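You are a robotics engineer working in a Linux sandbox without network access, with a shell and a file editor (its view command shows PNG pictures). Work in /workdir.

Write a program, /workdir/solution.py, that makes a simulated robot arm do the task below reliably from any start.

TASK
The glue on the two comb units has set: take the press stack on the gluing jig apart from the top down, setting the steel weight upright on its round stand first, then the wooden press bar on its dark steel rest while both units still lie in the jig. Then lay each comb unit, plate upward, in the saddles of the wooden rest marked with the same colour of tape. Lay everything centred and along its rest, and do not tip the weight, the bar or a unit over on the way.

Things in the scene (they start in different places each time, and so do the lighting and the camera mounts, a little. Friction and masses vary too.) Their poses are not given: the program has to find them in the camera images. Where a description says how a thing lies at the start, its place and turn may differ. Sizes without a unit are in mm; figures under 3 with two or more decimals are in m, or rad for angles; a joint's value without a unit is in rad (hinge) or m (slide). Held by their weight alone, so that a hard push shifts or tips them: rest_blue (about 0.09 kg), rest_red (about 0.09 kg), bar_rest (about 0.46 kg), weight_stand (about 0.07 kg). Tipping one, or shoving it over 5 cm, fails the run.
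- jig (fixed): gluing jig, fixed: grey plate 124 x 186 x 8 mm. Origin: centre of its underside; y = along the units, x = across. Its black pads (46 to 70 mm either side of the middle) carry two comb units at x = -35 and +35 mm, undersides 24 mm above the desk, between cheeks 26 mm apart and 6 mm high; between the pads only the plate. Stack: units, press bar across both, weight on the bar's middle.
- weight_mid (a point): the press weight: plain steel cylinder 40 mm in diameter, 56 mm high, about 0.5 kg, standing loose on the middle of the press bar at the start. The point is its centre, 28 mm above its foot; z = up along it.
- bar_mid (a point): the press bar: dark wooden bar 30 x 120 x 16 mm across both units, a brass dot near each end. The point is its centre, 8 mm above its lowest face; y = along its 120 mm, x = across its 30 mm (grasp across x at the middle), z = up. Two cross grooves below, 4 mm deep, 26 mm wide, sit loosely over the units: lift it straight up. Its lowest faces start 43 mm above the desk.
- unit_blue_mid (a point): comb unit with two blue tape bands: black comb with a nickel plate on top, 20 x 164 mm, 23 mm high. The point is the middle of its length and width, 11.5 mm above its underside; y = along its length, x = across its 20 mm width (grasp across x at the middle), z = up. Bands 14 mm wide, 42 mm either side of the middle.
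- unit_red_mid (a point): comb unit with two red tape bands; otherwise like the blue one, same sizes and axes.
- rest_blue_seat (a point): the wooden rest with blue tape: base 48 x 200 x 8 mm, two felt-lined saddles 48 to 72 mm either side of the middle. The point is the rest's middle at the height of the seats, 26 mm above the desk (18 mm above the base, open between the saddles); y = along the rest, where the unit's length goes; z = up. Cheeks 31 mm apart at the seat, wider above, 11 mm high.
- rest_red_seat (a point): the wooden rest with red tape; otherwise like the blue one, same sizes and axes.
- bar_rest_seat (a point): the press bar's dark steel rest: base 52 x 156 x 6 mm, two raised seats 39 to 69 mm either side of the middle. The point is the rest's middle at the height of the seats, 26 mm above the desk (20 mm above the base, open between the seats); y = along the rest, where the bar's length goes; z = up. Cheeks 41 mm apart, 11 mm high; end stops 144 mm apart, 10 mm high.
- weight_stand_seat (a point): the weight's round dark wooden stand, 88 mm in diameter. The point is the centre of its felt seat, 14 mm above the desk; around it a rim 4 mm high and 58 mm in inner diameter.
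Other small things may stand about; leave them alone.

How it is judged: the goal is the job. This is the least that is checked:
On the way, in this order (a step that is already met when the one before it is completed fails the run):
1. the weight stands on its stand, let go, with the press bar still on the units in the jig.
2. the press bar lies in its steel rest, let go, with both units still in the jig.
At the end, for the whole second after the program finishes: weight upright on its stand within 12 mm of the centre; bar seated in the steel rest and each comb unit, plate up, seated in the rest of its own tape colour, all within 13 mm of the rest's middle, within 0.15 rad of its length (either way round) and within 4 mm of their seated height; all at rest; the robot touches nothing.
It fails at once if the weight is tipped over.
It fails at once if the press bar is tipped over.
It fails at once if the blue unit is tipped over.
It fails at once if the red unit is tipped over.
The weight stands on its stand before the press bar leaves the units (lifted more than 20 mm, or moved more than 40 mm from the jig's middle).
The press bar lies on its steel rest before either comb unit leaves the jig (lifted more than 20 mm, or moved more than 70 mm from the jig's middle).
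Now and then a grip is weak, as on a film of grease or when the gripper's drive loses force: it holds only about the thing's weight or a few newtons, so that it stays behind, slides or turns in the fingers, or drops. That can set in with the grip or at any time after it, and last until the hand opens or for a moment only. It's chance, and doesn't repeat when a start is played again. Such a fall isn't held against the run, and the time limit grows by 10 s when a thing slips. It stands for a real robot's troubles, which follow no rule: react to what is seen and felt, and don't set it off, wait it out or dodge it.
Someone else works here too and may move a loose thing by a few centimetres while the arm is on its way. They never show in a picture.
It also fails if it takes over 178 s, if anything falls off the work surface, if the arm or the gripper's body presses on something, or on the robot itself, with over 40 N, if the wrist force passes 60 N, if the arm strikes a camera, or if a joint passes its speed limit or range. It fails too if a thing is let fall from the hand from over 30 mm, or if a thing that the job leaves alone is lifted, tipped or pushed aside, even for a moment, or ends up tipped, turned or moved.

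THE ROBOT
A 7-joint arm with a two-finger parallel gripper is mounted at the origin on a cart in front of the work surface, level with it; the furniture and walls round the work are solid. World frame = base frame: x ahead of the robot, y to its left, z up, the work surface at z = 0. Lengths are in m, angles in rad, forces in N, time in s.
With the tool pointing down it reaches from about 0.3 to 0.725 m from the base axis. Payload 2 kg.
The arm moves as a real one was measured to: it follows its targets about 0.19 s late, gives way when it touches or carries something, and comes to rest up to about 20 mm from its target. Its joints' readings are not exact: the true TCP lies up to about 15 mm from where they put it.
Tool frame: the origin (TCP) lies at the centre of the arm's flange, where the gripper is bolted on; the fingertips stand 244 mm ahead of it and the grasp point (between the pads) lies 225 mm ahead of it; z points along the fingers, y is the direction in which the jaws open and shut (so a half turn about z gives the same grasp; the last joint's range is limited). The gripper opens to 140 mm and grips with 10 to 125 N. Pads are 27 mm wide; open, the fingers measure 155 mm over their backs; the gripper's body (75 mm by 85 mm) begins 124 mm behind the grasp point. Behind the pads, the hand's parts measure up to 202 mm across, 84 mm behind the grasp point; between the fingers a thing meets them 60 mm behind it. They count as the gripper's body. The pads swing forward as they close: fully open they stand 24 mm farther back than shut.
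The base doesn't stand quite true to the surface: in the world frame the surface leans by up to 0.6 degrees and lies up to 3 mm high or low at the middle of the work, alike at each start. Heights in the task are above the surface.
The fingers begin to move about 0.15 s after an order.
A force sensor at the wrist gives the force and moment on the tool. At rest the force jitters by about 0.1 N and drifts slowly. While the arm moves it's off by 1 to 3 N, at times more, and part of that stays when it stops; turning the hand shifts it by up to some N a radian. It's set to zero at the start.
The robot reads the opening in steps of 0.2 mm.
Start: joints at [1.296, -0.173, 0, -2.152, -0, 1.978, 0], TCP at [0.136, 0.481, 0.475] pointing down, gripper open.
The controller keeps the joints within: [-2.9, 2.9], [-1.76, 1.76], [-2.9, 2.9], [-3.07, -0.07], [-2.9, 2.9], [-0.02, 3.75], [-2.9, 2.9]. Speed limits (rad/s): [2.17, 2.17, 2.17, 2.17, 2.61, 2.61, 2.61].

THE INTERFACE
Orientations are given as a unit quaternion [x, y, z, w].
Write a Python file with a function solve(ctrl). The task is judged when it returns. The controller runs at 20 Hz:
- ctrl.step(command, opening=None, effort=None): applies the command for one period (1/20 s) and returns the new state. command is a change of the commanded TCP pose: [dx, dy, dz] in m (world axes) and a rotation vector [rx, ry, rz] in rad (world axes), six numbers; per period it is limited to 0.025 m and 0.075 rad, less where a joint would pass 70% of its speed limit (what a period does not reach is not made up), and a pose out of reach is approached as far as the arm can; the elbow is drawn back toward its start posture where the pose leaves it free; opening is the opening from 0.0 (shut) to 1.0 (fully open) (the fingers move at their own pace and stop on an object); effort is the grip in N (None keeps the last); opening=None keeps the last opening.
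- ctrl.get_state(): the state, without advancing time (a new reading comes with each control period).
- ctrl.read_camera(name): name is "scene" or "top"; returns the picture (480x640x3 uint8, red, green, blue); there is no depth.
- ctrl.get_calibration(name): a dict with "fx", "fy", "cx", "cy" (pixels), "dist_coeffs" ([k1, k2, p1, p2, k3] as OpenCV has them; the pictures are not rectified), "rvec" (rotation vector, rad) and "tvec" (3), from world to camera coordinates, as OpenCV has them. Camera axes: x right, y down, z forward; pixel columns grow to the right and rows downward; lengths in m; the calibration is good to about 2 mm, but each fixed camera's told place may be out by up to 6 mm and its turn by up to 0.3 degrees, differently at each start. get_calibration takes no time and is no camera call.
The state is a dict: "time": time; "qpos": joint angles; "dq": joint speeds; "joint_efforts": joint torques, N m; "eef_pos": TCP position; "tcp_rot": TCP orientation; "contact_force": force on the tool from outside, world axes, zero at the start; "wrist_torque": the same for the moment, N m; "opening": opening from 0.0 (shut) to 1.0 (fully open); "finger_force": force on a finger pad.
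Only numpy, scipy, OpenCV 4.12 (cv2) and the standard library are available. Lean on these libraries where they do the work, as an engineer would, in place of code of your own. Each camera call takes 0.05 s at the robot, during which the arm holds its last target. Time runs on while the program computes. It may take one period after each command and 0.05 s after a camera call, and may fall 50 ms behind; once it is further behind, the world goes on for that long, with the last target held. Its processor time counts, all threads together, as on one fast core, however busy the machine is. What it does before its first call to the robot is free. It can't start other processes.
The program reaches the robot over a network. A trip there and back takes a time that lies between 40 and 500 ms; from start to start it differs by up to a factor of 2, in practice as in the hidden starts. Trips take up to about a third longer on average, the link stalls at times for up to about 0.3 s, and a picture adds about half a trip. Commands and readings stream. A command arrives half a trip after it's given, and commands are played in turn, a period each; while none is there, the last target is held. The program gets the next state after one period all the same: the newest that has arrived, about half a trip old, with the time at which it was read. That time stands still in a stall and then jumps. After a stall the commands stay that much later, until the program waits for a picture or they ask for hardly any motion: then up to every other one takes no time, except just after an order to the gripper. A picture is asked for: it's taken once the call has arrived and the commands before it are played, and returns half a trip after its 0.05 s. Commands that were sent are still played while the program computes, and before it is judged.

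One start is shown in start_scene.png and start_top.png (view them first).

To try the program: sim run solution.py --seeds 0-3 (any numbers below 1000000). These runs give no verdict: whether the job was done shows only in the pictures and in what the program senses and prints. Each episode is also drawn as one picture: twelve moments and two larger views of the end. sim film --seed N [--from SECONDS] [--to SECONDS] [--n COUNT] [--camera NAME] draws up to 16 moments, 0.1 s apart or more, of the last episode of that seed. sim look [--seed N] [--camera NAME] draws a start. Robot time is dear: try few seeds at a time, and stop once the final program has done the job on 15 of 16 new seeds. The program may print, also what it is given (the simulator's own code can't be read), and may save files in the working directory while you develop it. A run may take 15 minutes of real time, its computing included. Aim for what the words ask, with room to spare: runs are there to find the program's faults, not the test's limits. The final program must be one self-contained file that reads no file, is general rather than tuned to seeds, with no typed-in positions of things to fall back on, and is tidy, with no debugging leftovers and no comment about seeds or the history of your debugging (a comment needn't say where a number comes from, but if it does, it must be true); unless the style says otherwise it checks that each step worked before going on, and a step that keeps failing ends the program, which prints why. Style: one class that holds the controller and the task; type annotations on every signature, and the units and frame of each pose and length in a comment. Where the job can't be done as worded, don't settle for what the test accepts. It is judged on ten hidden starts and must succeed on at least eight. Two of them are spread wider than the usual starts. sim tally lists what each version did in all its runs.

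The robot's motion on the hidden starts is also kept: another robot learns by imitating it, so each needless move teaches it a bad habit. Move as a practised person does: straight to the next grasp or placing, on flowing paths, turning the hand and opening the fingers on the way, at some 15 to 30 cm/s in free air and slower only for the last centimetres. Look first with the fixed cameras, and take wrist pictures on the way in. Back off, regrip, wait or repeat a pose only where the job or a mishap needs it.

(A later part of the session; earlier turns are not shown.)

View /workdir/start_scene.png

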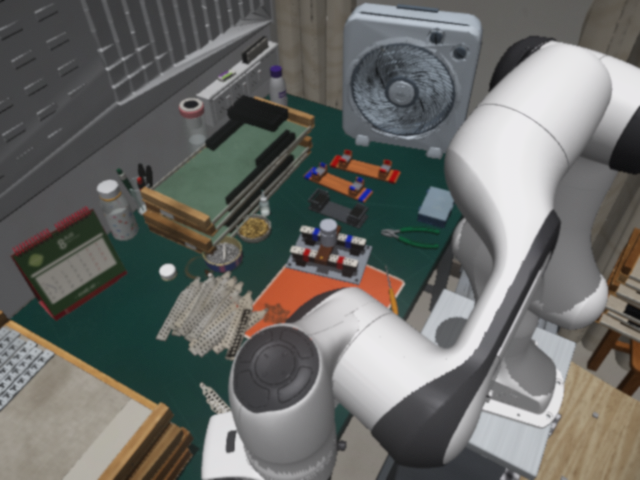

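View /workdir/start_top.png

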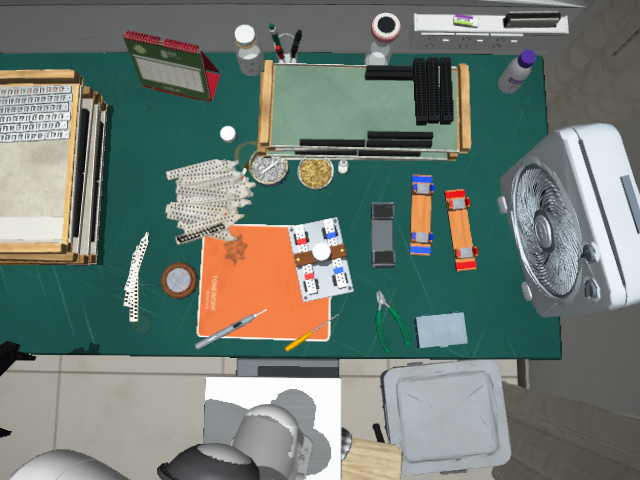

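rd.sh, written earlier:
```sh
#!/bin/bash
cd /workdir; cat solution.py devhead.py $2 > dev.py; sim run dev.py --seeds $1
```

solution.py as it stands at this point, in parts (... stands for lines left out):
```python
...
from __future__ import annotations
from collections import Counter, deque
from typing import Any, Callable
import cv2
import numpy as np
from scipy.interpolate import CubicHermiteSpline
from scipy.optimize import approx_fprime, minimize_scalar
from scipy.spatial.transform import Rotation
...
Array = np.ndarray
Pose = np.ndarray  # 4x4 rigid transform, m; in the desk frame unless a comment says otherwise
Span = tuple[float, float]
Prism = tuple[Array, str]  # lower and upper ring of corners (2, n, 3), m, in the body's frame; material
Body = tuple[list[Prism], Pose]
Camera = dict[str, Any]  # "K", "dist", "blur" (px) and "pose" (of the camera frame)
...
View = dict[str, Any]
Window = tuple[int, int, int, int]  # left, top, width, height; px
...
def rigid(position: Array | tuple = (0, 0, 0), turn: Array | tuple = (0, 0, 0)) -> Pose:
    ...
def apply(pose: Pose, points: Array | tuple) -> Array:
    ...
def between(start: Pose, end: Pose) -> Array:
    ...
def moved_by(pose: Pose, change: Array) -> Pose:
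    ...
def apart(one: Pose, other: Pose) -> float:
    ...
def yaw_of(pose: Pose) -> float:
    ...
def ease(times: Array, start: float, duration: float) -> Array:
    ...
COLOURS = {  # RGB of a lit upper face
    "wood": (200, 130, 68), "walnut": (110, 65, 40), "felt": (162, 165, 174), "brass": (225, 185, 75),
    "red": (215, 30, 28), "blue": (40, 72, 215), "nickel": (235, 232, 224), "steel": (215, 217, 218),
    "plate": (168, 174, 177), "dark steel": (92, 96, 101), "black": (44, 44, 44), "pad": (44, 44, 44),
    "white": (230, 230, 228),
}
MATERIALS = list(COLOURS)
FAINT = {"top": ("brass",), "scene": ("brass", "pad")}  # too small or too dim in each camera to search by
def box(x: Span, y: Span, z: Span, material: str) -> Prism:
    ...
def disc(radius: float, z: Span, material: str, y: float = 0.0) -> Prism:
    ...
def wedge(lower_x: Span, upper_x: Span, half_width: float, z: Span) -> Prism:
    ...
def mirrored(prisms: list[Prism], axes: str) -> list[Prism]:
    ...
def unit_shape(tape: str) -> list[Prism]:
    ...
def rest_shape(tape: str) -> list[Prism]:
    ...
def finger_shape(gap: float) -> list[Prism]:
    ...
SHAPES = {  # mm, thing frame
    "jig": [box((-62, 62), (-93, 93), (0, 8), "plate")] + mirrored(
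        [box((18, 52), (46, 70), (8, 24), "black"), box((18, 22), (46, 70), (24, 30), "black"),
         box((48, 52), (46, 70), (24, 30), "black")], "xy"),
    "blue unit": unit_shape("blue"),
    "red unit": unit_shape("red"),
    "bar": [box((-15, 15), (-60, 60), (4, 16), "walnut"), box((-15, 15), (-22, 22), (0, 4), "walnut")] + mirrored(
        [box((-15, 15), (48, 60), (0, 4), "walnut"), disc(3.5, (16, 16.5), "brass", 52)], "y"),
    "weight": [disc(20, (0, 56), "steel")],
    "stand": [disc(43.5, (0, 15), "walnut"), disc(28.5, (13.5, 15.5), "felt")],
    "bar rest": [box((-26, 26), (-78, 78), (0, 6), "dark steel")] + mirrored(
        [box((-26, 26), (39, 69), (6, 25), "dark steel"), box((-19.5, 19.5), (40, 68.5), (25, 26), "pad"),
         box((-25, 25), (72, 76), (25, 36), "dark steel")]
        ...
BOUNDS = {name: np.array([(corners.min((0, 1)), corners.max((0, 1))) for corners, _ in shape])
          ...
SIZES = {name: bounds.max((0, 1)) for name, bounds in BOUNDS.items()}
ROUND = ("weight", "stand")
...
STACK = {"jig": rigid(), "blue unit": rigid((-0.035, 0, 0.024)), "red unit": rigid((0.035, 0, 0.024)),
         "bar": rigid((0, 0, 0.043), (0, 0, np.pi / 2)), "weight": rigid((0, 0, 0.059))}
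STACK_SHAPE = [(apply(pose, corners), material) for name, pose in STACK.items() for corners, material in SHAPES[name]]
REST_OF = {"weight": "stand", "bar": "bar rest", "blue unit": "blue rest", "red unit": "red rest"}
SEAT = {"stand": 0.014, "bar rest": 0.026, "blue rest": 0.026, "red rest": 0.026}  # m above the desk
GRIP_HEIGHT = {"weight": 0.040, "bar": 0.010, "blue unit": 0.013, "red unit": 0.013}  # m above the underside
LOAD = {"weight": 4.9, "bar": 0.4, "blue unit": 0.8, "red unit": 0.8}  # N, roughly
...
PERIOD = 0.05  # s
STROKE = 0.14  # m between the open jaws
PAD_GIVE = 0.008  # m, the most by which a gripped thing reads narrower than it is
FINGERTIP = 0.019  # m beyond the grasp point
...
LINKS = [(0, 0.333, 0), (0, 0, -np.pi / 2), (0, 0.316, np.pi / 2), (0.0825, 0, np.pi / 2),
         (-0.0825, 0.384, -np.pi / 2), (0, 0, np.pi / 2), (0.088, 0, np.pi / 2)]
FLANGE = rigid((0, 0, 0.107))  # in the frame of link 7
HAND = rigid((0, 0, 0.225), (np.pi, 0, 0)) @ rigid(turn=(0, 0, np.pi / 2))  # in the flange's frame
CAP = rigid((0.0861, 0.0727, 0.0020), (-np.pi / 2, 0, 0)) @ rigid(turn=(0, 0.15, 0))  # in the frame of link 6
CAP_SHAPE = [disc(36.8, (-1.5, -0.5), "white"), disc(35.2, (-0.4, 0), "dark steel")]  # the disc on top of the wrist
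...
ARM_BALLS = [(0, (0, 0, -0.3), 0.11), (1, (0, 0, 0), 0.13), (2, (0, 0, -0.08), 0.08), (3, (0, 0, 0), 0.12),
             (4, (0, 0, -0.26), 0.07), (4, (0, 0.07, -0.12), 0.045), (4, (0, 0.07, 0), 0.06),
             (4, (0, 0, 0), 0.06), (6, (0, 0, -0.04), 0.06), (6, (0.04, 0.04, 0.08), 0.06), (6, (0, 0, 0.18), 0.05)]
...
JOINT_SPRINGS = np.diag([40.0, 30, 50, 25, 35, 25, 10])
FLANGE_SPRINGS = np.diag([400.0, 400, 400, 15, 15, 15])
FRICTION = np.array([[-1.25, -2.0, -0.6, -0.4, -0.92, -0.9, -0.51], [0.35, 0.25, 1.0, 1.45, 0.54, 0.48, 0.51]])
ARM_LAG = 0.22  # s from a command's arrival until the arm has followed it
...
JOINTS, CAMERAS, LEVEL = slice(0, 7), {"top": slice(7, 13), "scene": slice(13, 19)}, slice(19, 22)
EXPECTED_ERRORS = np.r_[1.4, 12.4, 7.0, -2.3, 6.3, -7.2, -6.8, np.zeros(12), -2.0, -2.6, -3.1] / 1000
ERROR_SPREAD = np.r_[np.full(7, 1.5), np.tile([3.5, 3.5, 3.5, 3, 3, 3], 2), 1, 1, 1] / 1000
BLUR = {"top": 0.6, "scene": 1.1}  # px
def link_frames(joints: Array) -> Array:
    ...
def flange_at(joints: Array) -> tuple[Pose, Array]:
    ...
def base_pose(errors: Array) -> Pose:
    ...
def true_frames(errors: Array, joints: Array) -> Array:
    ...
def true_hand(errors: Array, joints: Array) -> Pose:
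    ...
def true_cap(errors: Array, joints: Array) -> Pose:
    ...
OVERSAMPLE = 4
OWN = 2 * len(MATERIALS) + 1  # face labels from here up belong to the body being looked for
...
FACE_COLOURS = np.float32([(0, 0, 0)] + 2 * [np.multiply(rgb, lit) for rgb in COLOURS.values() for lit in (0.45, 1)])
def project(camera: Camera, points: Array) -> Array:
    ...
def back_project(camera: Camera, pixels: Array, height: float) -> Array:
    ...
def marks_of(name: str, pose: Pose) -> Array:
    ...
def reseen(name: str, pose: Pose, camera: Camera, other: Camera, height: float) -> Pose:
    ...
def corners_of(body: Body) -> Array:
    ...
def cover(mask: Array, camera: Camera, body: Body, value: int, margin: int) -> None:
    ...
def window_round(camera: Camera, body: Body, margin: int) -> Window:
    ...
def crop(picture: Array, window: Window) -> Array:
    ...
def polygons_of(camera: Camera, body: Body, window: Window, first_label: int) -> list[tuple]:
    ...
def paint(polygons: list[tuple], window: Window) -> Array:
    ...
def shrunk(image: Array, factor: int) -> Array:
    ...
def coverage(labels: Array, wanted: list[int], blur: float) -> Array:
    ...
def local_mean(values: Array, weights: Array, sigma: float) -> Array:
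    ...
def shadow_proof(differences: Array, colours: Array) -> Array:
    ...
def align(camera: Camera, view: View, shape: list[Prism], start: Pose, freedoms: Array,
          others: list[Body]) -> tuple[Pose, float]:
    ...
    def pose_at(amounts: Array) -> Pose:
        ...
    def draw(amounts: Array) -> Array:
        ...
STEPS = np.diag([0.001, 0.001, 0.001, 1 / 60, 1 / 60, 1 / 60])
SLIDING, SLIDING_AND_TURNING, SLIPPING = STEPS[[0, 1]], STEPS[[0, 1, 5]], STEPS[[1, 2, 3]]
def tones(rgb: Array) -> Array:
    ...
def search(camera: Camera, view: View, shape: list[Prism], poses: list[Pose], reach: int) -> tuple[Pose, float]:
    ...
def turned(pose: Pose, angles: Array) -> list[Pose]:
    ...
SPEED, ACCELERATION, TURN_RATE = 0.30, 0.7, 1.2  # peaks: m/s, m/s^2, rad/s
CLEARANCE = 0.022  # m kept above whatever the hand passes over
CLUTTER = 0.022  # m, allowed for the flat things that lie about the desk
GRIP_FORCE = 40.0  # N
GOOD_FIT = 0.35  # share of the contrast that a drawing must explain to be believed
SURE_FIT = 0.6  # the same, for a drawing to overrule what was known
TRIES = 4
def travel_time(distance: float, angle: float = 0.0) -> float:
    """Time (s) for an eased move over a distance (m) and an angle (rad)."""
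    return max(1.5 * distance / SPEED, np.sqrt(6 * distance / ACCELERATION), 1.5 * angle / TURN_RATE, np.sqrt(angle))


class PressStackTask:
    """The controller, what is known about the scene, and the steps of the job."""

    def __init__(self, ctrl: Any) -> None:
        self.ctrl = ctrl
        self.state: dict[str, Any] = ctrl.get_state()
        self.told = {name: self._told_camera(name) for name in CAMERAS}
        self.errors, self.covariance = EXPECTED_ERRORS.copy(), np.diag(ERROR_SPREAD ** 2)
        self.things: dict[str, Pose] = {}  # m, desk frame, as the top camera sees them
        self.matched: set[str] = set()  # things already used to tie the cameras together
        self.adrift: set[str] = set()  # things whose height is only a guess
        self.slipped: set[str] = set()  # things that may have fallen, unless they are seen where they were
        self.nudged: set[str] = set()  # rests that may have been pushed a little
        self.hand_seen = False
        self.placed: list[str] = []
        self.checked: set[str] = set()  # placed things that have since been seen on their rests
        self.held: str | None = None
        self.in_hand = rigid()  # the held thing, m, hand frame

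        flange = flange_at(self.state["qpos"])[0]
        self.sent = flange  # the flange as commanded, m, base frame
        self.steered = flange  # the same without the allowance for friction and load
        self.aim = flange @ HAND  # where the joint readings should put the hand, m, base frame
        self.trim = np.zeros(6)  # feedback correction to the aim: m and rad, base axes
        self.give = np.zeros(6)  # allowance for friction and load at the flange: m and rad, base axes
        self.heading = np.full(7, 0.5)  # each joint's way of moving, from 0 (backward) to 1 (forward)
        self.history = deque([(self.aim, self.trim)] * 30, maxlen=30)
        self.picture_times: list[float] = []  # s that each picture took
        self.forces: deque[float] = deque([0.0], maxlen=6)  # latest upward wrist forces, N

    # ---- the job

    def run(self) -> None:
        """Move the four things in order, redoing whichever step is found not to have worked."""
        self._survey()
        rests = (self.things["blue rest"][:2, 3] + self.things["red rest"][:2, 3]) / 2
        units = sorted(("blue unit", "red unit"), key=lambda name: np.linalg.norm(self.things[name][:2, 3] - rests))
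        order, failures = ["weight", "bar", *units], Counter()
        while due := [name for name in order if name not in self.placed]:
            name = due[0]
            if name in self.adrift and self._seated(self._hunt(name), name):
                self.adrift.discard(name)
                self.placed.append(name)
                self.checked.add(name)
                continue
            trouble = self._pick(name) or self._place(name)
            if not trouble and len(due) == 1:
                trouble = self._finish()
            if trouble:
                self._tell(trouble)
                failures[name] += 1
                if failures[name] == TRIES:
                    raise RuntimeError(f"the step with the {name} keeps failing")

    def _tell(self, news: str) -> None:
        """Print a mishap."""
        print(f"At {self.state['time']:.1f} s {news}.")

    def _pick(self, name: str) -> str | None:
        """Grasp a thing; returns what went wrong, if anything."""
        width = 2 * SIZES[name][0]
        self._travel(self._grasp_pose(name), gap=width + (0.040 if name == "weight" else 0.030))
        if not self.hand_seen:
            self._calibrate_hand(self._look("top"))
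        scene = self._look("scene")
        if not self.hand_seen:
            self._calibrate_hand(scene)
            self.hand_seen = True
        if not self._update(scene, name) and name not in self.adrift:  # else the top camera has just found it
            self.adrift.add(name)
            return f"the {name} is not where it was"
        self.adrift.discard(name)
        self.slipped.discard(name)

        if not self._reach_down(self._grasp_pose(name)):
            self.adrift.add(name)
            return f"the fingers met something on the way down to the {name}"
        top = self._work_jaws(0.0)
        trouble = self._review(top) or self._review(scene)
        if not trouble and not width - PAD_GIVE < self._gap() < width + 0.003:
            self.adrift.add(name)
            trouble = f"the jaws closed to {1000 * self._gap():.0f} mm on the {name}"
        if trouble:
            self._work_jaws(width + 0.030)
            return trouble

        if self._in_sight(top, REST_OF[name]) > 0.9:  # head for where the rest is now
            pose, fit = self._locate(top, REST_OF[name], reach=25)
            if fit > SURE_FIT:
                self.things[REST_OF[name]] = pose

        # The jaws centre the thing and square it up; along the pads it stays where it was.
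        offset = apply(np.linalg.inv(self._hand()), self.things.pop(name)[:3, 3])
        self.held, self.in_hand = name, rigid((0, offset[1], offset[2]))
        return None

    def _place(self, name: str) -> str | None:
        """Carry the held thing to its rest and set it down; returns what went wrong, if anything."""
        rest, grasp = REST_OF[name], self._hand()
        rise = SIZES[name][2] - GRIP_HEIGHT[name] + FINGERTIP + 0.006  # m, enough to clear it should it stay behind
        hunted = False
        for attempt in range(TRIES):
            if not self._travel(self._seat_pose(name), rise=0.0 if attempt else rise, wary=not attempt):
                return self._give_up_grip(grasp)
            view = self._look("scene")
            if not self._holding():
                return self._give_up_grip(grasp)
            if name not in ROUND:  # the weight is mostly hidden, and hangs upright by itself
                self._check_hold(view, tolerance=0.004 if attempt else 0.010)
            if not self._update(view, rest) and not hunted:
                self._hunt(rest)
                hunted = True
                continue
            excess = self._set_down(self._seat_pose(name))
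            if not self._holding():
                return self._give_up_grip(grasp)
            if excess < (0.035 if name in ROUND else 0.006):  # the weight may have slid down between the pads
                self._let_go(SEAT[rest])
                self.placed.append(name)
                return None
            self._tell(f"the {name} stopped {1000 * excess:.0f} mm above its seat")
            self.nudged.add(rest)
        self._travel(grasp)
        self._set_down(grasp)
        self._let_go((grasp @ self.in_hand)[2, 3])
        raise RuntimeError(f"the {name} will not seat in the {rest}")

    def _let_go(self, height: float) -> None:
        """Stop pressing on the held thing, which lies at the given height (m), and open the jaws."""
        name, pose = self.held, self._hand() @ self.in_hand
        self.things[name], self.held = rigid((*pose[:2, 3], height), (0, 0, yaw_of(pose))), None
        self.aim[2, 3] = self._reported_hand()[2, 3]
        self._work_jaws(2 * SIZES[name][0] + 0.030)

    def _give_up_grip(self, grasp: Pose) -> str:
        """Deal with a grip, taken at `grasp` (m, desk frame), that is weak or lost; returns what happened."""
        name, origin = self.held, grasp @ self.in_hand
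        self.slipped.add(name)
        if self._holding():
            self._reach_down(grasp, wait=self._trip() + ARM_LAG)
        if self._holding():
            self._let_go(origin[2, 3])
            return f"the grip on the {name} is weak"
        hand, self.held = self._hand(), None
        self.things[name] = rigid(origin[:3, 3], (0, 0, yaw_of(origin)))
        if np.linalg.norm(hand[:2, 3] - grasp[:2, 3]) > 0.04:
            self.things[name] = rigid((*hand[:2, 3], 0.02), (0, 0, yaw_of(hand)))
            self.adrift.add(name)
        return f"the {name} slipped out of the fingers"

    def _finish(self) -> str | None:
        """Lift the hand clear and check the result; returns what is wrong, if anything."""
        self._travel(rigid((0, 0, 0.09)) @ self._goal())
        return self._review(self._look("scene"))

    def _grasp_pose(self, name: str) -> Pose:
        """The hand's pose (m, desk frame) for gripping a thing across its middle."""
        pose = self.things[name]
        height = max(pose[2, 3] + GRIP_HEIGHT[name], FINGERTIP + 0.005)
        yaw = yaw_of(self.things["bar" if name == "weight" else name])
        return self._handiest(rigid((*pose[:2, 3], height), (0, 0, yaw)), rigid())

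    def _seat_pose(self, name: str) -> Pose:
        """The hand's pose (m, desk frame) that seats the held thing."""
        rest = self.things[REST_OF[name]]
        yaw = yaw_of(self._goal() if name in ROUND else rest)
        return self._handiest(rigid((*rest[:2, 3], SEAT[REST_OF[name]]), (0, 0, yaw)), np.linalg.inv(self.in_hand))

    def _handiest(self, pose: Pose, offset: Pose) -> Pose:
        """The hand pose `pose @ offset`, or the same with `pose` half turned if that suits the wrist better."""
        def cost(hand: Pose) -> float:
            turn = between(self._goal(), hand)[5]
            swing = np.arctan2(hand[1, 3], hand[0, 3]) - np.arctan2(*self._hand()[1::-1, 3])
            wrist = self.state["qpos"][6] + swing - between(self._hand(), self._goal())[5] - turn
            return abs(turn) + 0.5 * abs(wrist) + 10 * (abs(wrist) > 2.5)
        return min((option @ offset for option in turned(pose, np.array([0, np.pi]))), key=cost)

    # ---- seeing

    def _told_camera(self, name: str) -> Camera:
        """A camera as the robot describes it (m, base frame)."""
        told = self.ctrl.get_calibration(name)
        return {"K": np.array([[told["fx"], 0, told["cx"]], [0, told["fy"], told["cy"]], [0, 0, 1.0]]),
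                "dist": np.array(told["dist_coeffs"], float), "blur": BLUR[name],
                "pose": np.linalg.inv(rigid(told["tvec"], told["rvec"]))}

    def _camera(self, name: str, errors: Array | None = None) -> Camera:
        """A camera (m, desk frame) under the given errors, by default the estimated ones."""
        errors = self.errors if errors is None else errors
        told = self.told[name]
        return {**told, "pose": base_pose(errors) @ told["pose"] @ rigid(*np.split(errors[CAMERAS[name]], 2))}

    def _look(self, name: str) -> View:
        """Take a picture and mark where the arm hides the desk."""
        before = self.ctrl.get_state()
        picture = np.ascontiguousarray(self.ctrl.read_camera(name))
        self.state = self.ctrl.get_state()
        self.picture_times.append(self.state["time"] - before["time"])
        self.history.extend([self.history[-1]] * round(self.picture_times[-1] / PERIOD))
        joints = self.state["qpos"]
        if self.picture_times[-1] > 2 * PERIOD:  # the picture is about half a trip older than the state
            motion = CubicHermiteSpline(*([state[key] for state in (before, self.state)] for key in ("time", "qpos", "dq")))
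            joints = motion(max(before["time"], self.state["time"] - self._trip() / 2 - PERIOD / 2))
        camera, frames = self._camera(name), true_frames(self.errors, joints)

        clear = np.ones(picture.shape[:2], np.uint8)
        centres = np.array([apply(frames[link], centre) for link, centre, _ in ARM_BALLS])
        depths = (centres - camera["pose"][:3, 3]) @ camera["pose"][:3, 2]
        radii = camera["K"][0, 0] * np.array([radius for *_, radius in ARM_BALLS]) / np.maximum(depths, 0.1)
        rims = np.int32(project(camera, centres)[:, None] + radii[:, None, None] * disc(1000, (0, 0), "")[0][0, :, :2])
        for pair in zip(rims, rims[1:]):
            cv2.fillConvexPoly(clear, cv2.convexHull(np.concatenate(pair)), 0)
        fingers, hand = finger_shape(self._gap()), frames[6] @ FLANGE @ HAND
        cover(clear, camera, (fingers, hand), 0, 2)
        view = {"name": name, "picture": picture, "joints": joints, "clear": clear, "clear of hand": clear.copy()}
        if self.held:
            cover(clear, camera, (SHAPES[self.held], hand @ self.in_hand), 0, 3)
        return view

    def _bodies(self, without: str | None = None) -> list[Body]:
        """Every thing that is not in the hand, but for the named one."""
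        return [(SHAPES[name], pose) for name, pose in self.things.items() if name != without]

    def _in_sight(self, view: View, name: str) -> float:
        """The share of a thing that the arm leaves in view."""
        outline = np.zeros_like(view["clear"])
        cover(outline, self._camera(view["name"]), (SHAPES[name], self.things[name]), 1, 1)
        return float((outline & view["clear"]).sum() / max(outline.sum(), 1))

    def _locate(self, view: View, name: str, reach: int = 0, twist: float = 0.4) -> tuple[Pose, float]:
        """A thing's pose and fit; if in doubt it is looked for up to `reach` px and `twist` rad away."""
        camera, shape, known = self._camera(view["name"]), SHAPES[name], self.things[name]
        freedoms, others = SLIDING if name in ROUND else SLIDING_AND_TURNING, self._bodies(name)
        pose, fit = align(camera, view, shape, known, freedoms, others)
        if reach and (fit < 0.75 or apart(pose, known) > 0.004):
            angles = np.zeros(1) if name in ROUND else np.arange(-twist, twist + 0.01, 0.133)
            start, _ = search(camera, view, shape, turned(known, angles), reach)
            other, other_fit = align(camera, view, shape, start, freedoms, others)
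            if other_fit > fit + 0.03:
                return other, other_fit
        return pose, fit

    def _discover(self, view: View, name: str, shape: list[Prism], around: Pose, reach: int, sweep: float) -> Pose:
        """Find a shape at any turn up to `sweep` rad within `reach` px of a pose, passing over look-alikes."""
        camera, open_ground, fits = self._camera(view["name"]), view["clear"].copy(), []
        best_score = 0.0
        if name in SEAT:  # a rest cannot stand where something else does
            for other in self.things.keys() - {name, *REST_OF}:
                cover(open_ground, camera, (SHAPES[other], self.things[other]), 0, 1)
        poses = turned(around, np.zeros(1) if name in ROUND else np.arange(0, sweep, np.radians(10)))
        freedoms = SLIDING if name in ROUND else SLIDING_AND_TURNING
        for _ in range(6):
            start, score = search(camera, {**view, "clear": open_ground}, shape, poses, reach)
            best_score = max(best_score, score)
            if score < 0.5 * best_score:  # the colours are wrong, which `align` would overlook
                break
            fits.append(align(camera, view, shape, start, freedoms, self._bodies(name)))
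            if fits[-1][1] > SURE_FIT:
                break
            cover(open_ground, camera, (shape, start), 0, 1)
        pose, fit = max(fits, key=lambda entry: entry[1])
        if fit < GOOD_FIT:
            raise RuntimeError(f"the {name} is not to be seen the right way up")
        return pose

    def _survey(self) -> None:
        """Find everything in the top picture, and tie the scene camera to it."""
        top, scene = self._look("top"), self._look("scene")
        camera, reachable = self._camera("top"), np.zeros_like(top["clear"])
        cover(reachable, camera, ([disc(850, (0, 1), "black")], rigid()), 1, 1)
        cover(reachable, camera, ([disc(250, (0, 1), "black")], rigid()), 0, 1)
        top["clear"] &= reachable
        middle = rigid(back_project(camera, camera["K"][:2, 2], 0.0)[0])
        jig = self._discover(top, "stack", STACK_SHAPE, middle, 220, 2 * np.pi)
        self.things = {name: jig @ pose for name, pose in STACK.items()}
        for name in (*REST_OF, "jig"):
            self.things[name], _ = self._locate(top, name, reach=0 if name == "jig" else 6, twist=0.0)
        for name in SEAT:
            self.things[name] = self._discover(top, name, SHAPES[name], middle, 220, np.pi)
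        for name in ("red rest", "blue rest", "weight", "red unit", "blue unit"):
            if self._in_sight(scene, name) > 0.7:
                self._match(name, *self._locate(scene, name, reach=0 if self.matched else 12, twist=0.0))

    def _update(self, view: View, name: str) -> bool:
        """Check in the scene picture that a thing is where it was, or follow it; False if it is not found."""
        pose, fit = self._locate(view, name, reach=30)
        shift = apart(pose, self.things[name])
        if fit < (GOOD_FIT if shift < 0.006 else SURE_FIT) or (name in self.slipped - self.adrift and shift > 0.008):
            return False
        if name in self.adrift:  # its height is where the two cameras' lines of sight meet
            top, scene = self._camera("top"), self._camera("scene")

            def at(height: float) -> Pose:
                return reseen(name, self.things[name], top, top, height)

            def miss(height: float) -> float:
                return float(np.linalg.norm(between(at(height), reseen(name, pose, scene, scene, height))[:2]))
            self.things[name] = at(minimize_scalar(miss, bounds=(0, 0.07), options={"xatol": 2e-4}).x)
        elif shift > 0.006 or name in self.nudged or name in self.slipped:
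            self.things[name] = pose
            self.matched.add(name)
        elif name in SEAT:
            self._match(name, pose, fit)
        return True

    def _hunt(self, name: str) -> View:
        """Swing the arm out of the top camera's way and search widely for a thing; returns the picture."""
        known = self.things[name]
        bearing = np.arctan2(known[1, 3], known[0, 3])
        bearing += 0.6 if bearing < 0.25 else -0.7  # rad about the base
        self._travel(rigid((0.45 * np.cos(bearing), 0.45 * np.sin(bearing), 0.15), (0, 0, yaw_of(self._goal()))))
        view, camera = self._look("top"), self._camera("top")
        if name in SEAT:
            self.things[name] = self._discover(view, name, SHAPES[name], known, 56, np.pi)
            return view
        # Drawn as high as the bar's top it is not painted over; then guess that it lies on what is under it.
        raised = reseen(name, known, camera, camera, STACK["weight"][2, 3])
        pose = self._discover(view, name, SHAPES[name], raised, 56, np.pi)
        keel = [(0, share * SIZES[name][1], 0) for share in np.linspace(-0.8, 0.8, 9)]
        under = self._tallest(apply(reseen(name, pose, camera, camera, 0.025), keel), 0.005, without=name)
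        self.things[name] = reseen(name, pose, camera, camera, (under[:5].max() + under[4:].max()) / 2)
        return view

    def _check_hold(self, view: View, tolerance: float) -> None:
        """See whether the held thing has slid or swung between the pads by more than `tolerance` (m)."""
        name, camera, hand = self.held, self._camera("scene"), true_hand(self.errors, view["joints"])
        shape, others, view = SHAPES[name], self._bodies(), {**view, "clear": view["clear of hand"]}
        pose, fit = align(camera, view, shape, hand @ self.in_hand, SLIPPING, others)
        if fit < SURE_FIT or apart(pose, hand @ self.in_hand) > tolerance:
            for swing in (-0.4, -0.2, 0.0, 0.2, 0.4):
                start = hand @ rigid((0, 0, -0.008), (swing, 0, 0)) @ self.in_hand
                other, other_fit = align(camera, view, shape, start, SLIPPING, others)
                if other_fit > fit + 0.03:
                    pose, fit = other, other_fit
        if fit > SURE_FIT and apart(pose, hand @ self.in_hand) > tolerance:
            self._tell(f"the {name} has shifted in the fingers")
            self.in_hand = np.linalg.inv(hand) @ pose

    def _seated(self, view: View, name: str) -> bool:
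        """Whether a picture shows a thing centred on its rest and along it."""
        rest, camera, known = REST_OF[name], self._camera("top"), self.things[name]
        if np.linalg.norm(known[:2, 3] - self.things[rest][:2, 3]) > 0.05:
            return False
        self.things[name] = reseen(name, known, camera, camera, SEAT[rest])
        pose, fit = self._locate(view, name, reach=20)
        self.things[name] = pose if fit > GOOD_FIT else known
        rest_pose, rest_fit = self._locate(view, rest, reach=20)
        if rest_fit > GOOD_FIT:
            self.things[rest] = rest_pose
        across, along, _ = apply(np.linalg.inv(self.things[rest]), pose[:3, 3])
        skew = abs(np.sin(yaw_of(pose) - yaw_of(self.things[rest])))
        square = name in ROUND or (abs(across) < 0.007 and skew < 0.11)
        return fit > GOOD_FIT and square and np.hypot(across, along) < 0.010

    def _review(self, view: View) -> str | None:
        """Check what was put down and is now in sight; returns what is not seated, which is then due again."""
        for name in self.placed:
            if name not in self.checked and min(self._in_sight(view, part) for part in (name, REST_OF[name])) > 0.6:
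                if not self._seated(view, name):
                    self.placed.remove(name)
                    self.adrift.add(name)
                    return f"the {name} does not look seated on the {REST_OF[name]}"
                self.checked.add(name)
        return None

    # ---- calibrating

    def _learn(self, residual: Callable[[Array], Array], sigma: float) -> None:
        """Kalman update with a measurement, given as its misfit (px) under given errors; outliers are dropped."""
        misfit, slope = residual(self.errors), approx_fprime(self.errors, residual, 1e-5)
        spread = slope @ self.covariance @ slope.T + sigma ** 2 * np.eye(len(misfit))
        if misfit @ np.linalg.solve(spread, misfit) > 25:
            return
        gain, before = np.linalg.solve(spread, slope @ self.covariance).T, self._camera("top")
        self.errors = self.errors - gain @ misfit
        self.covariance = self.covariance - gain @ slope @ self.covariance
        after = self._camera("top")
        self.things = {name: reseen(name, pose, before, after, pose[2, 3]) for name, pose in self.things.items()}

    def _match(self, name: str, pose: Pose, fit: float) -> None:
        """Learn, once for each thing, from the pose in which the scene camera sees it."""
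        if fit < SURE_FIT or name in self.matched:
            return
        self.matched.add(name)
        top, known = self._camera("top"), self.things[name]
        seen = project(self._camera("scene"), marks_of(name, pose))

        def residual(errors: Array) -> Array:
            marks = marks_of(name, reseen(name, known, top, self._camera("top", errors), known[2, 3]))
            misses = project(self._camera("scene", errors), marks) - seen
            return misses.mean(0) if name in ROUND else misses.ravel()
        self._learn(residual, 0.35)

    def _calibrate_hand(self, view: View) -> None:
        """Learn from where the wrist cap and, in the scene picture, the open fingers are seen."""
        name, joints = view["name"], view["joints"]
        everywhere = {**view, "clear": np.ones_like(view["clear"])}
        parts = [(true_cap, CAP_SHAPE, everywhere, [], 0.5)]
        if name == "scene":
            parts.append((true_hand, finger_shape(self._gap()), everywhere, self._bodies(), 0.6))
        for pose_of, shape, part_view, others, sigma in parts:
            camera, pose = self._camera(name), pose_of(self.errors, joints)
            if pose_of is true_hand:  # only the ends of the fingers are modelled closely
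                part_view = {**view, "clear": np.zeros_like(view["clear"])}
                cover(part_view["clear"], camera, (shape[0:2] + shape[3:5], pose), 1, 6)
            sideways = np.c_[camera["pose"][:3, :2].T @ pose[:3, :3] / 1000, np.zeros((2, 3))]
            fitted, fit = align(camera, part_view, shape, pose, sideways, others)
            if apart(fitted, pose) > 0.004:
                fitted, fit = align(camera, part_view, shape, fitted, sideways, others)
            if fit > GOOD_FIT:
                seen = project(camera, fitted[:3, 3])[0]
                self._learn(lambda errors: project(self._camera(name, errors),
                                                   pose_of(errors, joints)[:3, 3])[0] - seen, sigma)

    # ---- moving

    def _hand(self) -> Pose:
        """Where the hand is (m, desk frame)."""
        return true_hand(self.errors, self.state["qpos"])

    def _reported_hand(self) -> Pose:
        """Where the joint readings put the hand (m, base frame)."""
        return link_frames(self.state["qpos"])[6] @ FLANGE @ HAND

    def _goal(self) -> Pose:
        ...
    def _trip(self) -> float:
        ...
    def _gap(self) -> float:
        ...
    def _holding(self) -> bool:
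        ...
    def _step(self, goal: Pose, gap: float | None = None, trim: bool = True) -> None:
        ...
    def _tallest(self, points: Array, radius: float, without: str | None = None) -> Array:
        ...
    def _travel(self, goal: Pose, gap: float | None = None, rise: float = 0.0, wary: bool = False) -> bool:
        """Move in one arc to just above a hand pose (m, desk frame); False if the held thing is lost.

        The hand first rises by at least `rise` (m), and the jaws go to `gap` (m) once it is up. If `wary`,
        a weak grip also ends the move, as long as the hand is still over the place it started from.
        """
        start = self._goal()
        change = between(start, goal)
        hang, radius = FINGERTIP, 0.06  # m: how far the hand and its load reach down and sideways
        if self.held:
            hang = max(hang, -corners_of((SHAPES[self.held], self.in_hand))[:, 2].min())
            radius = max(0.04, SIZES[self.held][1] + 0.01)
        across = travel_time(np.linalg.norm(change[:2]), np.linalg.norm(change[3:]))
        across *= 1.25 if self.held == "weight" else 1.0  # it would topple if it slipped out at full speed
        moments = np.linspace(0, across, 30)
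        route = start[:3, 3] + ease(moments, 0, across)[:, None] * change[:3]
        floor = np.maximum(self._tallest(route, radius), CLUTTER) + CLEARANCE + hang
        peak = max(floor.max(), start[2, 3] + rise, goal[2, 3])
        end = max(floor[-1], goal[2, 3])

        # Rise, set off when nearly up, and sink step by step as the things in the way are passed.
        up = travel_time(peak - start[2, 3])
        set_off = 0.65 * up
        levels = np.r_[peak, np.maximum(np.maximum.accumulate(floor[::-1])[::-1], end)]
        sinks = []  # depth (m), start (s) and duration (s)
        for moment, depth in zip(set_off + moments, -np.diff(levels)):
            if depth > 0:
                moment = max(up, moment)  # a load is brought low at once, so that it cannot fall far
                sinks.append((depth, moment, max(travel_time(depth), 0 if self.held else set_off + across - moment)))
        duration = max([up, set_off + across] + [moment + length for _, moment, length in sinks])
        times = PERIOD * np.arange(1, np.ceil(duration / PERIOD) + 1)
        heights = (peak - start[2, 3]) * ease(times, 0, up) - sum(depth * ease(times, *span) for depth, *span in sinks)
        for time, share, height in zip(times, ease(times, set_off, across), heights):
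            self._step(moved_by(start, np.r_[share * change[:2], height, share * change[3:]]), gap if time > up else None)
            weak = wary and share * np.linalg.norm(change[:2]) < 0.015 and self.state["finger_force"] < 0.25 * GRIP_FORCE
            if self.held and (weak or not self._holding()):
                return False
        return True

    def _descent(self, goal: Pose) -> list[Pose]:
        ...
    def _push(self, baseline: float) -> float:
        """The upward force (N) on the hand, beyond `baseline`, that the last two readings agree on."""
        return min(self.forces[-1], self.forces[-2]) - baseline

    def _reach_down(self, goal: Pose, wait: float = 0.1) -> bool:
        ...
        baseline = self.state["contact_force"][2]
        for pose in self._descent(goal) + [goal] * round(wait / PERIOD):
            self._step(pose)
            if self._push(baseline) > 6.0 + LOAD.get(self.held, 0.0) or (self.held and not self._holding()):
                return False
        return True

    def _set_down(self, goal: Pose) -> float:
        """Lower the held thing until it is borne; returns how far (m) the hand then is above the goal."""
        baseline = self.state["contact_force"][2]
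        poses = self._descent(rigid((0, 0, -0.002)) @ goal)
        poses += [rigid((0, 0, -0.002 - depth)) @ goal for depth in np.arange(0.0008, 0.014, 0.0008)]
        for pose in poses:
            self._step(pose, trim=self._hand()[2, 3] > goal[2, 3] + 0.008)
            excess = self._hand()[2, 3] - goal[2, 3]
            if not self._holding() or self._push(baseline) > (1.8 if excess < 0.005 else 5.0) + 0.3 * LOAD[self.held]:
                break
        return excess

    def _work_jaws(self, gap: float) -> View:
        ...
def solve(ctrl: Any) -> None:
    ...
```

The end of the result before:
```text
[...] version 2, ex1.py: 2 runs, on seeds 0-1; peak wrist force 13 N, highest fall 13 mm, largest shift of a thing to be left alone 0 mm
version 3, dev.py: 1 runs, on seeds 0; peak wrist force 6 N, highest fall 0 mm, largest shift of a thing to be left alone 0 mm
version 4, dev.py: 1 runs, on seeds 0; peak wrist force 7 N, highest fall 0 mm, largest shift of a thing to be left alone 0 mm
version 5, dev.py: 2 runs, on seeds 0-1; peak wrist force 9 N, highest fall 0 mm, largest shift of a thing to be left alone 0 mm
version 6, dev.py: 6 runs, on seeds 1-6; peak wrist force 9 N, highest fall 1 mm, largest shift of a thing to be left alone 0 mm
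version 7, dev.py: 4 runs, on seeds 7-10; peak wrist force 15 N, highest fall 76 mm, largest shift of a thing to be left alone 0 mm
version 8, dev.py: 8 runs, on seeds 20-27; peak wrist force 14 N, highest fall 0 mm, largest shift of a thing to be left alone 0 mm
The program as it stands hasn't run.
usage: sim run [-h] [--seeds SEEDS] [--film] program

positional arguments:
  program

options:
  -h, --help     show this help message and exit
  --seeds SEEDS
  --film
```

```bash
cd /workdir && cp solution.py sol_v8.py && python3 - <<'E'
s=open('solution.py').read()
def r(a,b):
    global s
    assert s.count(a)==1,a
    s=s.replace(a,b)
r('''        hunted = False
        for attempt in range(TRIES):
            if not self._travel(self._seat_pose(name), rise=0.0 if attempt else rise, wary=not attempt):
''','''        hunted, dodge = False, np.zeros(2)
        for attempt in range(TRIES):
            if not self._travel(self._seat_pose(name, dodge), rise=0.0 if attempt else rise, wary=not attempt):
''')
r('''            excess = self._set_down(self._seat_pose(name))
            if not self._holding():
                return self._give_up_grip(grasp)
            if excess < (0.035 if name in ROUND else 0.006):  # the weight may have slid down between the pads
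                self._let_go(SEAT[rest])
                self.placed.append(name)
                return None
            self._tell(f"the {name} stopped {1000 * excess:.0f} mm above its seat")
            self.nudged.add(rest)
''','''            *aside, excess = self._set_down(self._seat_pose(name, dodge))
            if not self._holding():
                return self._give_up_grip(grasp)
            way = aside / (np.linalg.norm(aside) + 1e-6)
            if way @ aside > 0.004 and way @ self.state["contact_force"][:2] > 4.0:
                self._tell(f"something pushes the hand aside over the {rest}")
                dodge += 0.12 * way
            elif excess > (0.035 if name in ROUND else 0.006):  # the weight may have slid down between the pads
                self._tell(f"the {name} stopped {1000 * excess:.0f} mm above its seat")
            else:
                self._let_go(SEAT[rest])
                self.placed.append(name)
                return None
            self.nudged.add(rest)
''')
r('''    def _seat_pose(self, name: str) -> Pose:
        """The hand's pose (m, desk frame) that seats the held thing."""
        rest = self.things[REST_OF[name]]
        yaw = yaw_of(self._goal() if name in ROUND else rest)
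        return self._handiest(rigid((*rest[:2, 3], SEAT[REST_OF[name]]), (0, 0, yaw)), np.linalg.inv(self.in_hand))
''','''    def _seat_pose(self, name: str, dodge: Array) -> Pose:
        """The hand's pose (m, desk frame) that seats the held thing.

        Near the end of its reach the wrist leans toward the base, away from what stands round the work, and
        further by `dodge` (rad, toward the desk frame's x and y). That only rolls a bar or unit a little
        about its length, so that it lands on one edge and lies flat when let go.
        """
        rest = self.things[REST_OF[name]]
        seat = rigid((*rest[:2, 3], SEAT[REST_OF[name]]), (0, 0, yaw_of(self._goal() if name in ROUND else rest)))
        if name not in ROUND:
            reach = np.linalg.norm(seat[:2, 3])
            lean = dodge - np.interp(reach, (0.63, 0.73), (0, 0.3)) * seat[:2, 3] / reach
            roll = np.clip(lean @ seat[:2, 0], -0.33, 0.33)
            seat = seat @ rigid((0, 0, SIZES[name][0] * abs(np.sin(roll))), (0, roll, 0))
        return self._handiest(seat, np.linalg.inv(self.in_hand))
''')
r('''    def _set_down(self, goal: Pose) -> float:
        """Lower the held thing until it is borne; returns how far (m) the hand then is above the goal."""''',
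'''    def _set_down(self, goal: Pose) -> Array:
        """Lower the held thing until it is borne; returns the hand's offset (m, desk frame) from the goal."""''')
r('''                break
        return excess
''','''                break
        return between(goal, self._hand())[:3]
''')
r('''# things whose height is only a guess''','''# things that must be searched for before they are grasped''')
r('''deque([0.0], maxlen=6)  # latest upward wrist forces, N''','''deque([0.0], maxlen=2)  # the last two upward wrist forces, N''')
r('min(self.forces[-1], self.forces[-2]) - baseline','min(self.forces) - baseline')
r('''            motion = CubicHermiteSpline(*([state[key] for state in (before, self.state)] for key in ("time", "qpos", "dq")))
''','''            motion = CubicHermiteSpline(*((before[key], self.state[key]) for key in ("time", "qpos", "dq")))
''')
r('''            self._step(moved_by(start, np.r_[share * change[:2], height, share * change[3:]]), gap if time > up else None)
            weak = wary and share * np.linalg.norm(change[:2]) < 0.015 and self.state["finger_force"] < 0.25 * GRIP_FORCE
''','''            shift = share * change[:2]
            self._step(moved_by(start, np.r_[shift, height, share * change[3:]]), gap if time > up else None)
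            weak = wary and np.linalg.norm(shift) < 0.015 and self.state["finger_force"] < 0.25 * GRIP_FORCE
''')
a=s.index('    def _calibrate_hand'); b=s.index('    # ---- moving')
s=s[:a]+'''    def _calibrate_hand(self, view: View) -> None:
        """Learn from where the wrist cap and, in the scene picture, the open fingers are seen."""
        self._calibrate_part({**view, "clear": np.ones_like(view["clear"])}, CAP_SHAPE, true_cap, [], 0.5)
        if view["name"] == "scene":
            fingers, ends = finger_shape(self._gap()), np.zeros_like(view["clear"])
            hand = true_hand(self.errors, view["joints"])
            cover(ends, self._camera("scene"), (fingers[0:2] + fingers[3:5], hand), 1, 6)  # the links are only sketched
            self._calibrate_part({**view, "clear": ends}, fingers, true_hand, self._bodies(), 0.6)

    def _calibrate_part(self, view: View, shape: list[Prism], pose_of: Callable[[Array, Array], Pose],
                        others: list[Body], sigma: float) -> None:
        """Learn from where a part of the arm is seen, give or take `sigma` px."""
        name, joints = view["name"], view["joints"]
        camera, pose = self._camera(name), pose_of(self.errors, joints)
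        sideways = np.c_[camera["pose"][:3, :2].T @ pose[:3, :3] / 1000, np.zeros((2, 3))]
        fitted, fit = align(camera, view, shape, pose, sideways, others)
        if apart(fitted, pose) > 0.004:
            fitted, fit = align(camera, view, shape, fitted, sideways, others)
        seen = project(camera, fitted[:3, 3])[0]

        def residual(errors: Array) -> Array:
            return project(self._camera(name, errors), pose_of(errors, joints)[:3, 3])[0] - seen
        if fit > GOOD_FIT:
            self._learn(residual, sigma)

'''+s[b:]
open('solution.py','w').write(s)
E
awk 'length>120{print FILENAME": "FNR}' solution.py; export OMP_NUM_THREADS=1; mkdir -p old3; cp logs/* old3/; ./rd.sh 21,25; grep -h -A3 -E "set_down (blue|red)" logs/17213.txt logs/23443.txt
```

```text
seed 21: ran (43.09 s, 1.82 s of it while the program computed)
  peaks (forces smoothed over 0.04 s; joint_speed as a share of its limit): {'wrist_N': 6.55, 'joint_speed': 0.3}
  printed:
    Done: the weight, the bar and both units are on their rests.
    log 17213
seed 25: ran (53.29 s, 1.87 s of it while the program computed)
  peaks (forces smoothed over 0.04 s; joint_speed as a share of its limit): {'wrist_N': 10.25, 'joint_speed': 0.3}
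  printed:
    At 18.3 s the grip on the bar is weak.
    At 32.3 s the grip on the red unit is weak.
    Done: the weight, the bar and both units are on their rests.
    log 23443
seed 21 drawn, picture: /workdir/pics/film_40_21.png
seed 25 drawn, picture: /workdir/pics/film_40_25.png
2 run
 30.2 set_down blue unit err [ 0.2 -1.   0.3 -1.   2.3  4.2]
 30.7 look top #14 err [ 0.1 -1.3 -0.1 -2.7  2.   3.5]
 30.7    learn [-0.  -0.1] -> [-0. -0.]
 30.7 jaws 49.5 ff 0.0 F [ 0.2 -0.5 -0.4]
--
 39.6 set_down red unit err [ 0.5  0.6  0.1  2.  -0.7 -0.2]
 40.1 look top #18 err [ 0.7  0.5  0.   1.4 -2.3 -0.3]
 40.1    learn [-0.1 -0.2] -> [-0.1 -0.1]
 40.1 jaws 49.5 ff 0.0 F [ 0.  -0.8  0.3]
--
 40.1 set_down red unit err [ 0.1 -0.6 -0.4  2.3  0.8  4.3]
 40.5 look top #20 err [ 0.7 -0.5 -0.1  1.7 -0.6  4.1]
 40.6    learn [-0.3  0.1] -> [-0.2  0.1]
 40.6 jaws 49.7 ff 0.0 F [-0.3  0.4  0.3]
--
 49.9 set_down blue unit err [ 0.3  0.1 -0.1  2.1  0.5 -1. ]
 50.3 look top #24 err [ 0.8  0.4 -0.   2.8 -2.1 -1.1]
 50.3    learn [-0.3  0.1] -> [-0.2  0.1]
 50.3 jaws 46.7 ff 0.0 F [-0.1  0.6  0. ]
```

```bash
cd /workdir && export OMP_NUM_THREADS=1; sed 's/(0.63, 0.73), (0, 0.3)/(0.63, 0.73), (0, 0.0)/' solution.py | cat - devhead.py > dev.py; sim run dev.py --seeds 22; grep -h -E "set_down|jaws" logs/02147.txt; python3 meas.py 2>&1 | tail -12
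```

View /workdir/pics/film_40_25.png

```text
seed 22: ran (49.9 s, 1.93 s of it while the program computed)
  peaks (forces smoothed over 0.04 s; joint_speed as a share of its limit): {'wrist_N': 14.76, 'joint_speed': 0.36}
  printed:
    At 32.3 s something pushes the hand aside over the blue rest.
    At 33.6 s the blue unit has shifted in the fingers.
    Done: the weight, the bar and both units are on their rests.
    log 02147
seed 22 drawn, picture: /workdir/pics/film_41_22.png
1 run
  8.2 jaws 37.2 ff 39.8 F [ 0.9  0.2 -2.8]
 12.4 set_down weight err [ 0.6 -0.8 -0.5 -0.4  1.5 -1.3]
 13.0 jaws 67.7 ff 0.0 F [-0.3 -0.4  0.3]
 17.5 jaws 28.5 ff 39.4 F [ 1.5 -0.5  1.3]
 22.3 set_down bar err [ 0.4 -0.1 -0.3  2.9 -1.  -1.3]
 22.9 jaws 59.7 ff 0.0 F [-0.5  0.8  0.4]
 27.3 jaws 18.2 ff 39.9 F [-3.2  1.3 10.5]
 32.3 set_down blue unit err [ 3.5  8.6  0.3  6.   0.7 19.6]
 35.4 set_down blue unit err [-2.5  0.6  4.6 -1.  -0.1 -9.5]
 36.0 jaws 49.7 ff 0.0 F [-0.1  0.5 -0. ]
 41.5 jaws 18.0 ff 38.9 F [0.3 0.8 0.3]
 45.8 set_down red unit err [ 0.5  0.2 -0.   1.9  0.1  0.2]
 46.7 jaws 49.9 ff 0.0 F [-0.6  1.  -0.1]
logs/28177.pkl weight fit 0.94 0.89 off [ 1.3 -0.4] yaw -87
logs/28177.pkl bar fit 0.94 0.89 off [-0.1 -1. ] yaw -3
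logs/28177.pkl blue unit fit 0.95 0.92 off [1.  0.1] yaw 2
logs/32494.pkl weight fit 0.94 0.88 off [ 3.1 -1.6] yaw -198
logs/32494.pkl bar fit 0.96 0.93 off [-0.5  0.4] yaw -1
logs/32494.pkl red unit fit 0.92 0.90 off [0.7 1. ] yaw 10
logs/80588.pkl weight fit 0.94 0.86 off [3.3 2.3] yaw 3
logs/80588.pkl bar fit 0.95 0.94 off [1.5 0. ] yaw 2
logs/80588.pkl red unit fit 0.92 0.92 off [ 1.1 -0.1] yaw 10
logs/98150.pkl weight fit 0.90 0.91 off [ 2.9 -0.9] yaw 100
logs/98150.pkl bar fit 0.95 0.90 off [-1.3  0.9] yaw -4
logs/98150.pkl blue unit fit 0.92 0.87 off [ 0.8 -0. ] yaw 8
```

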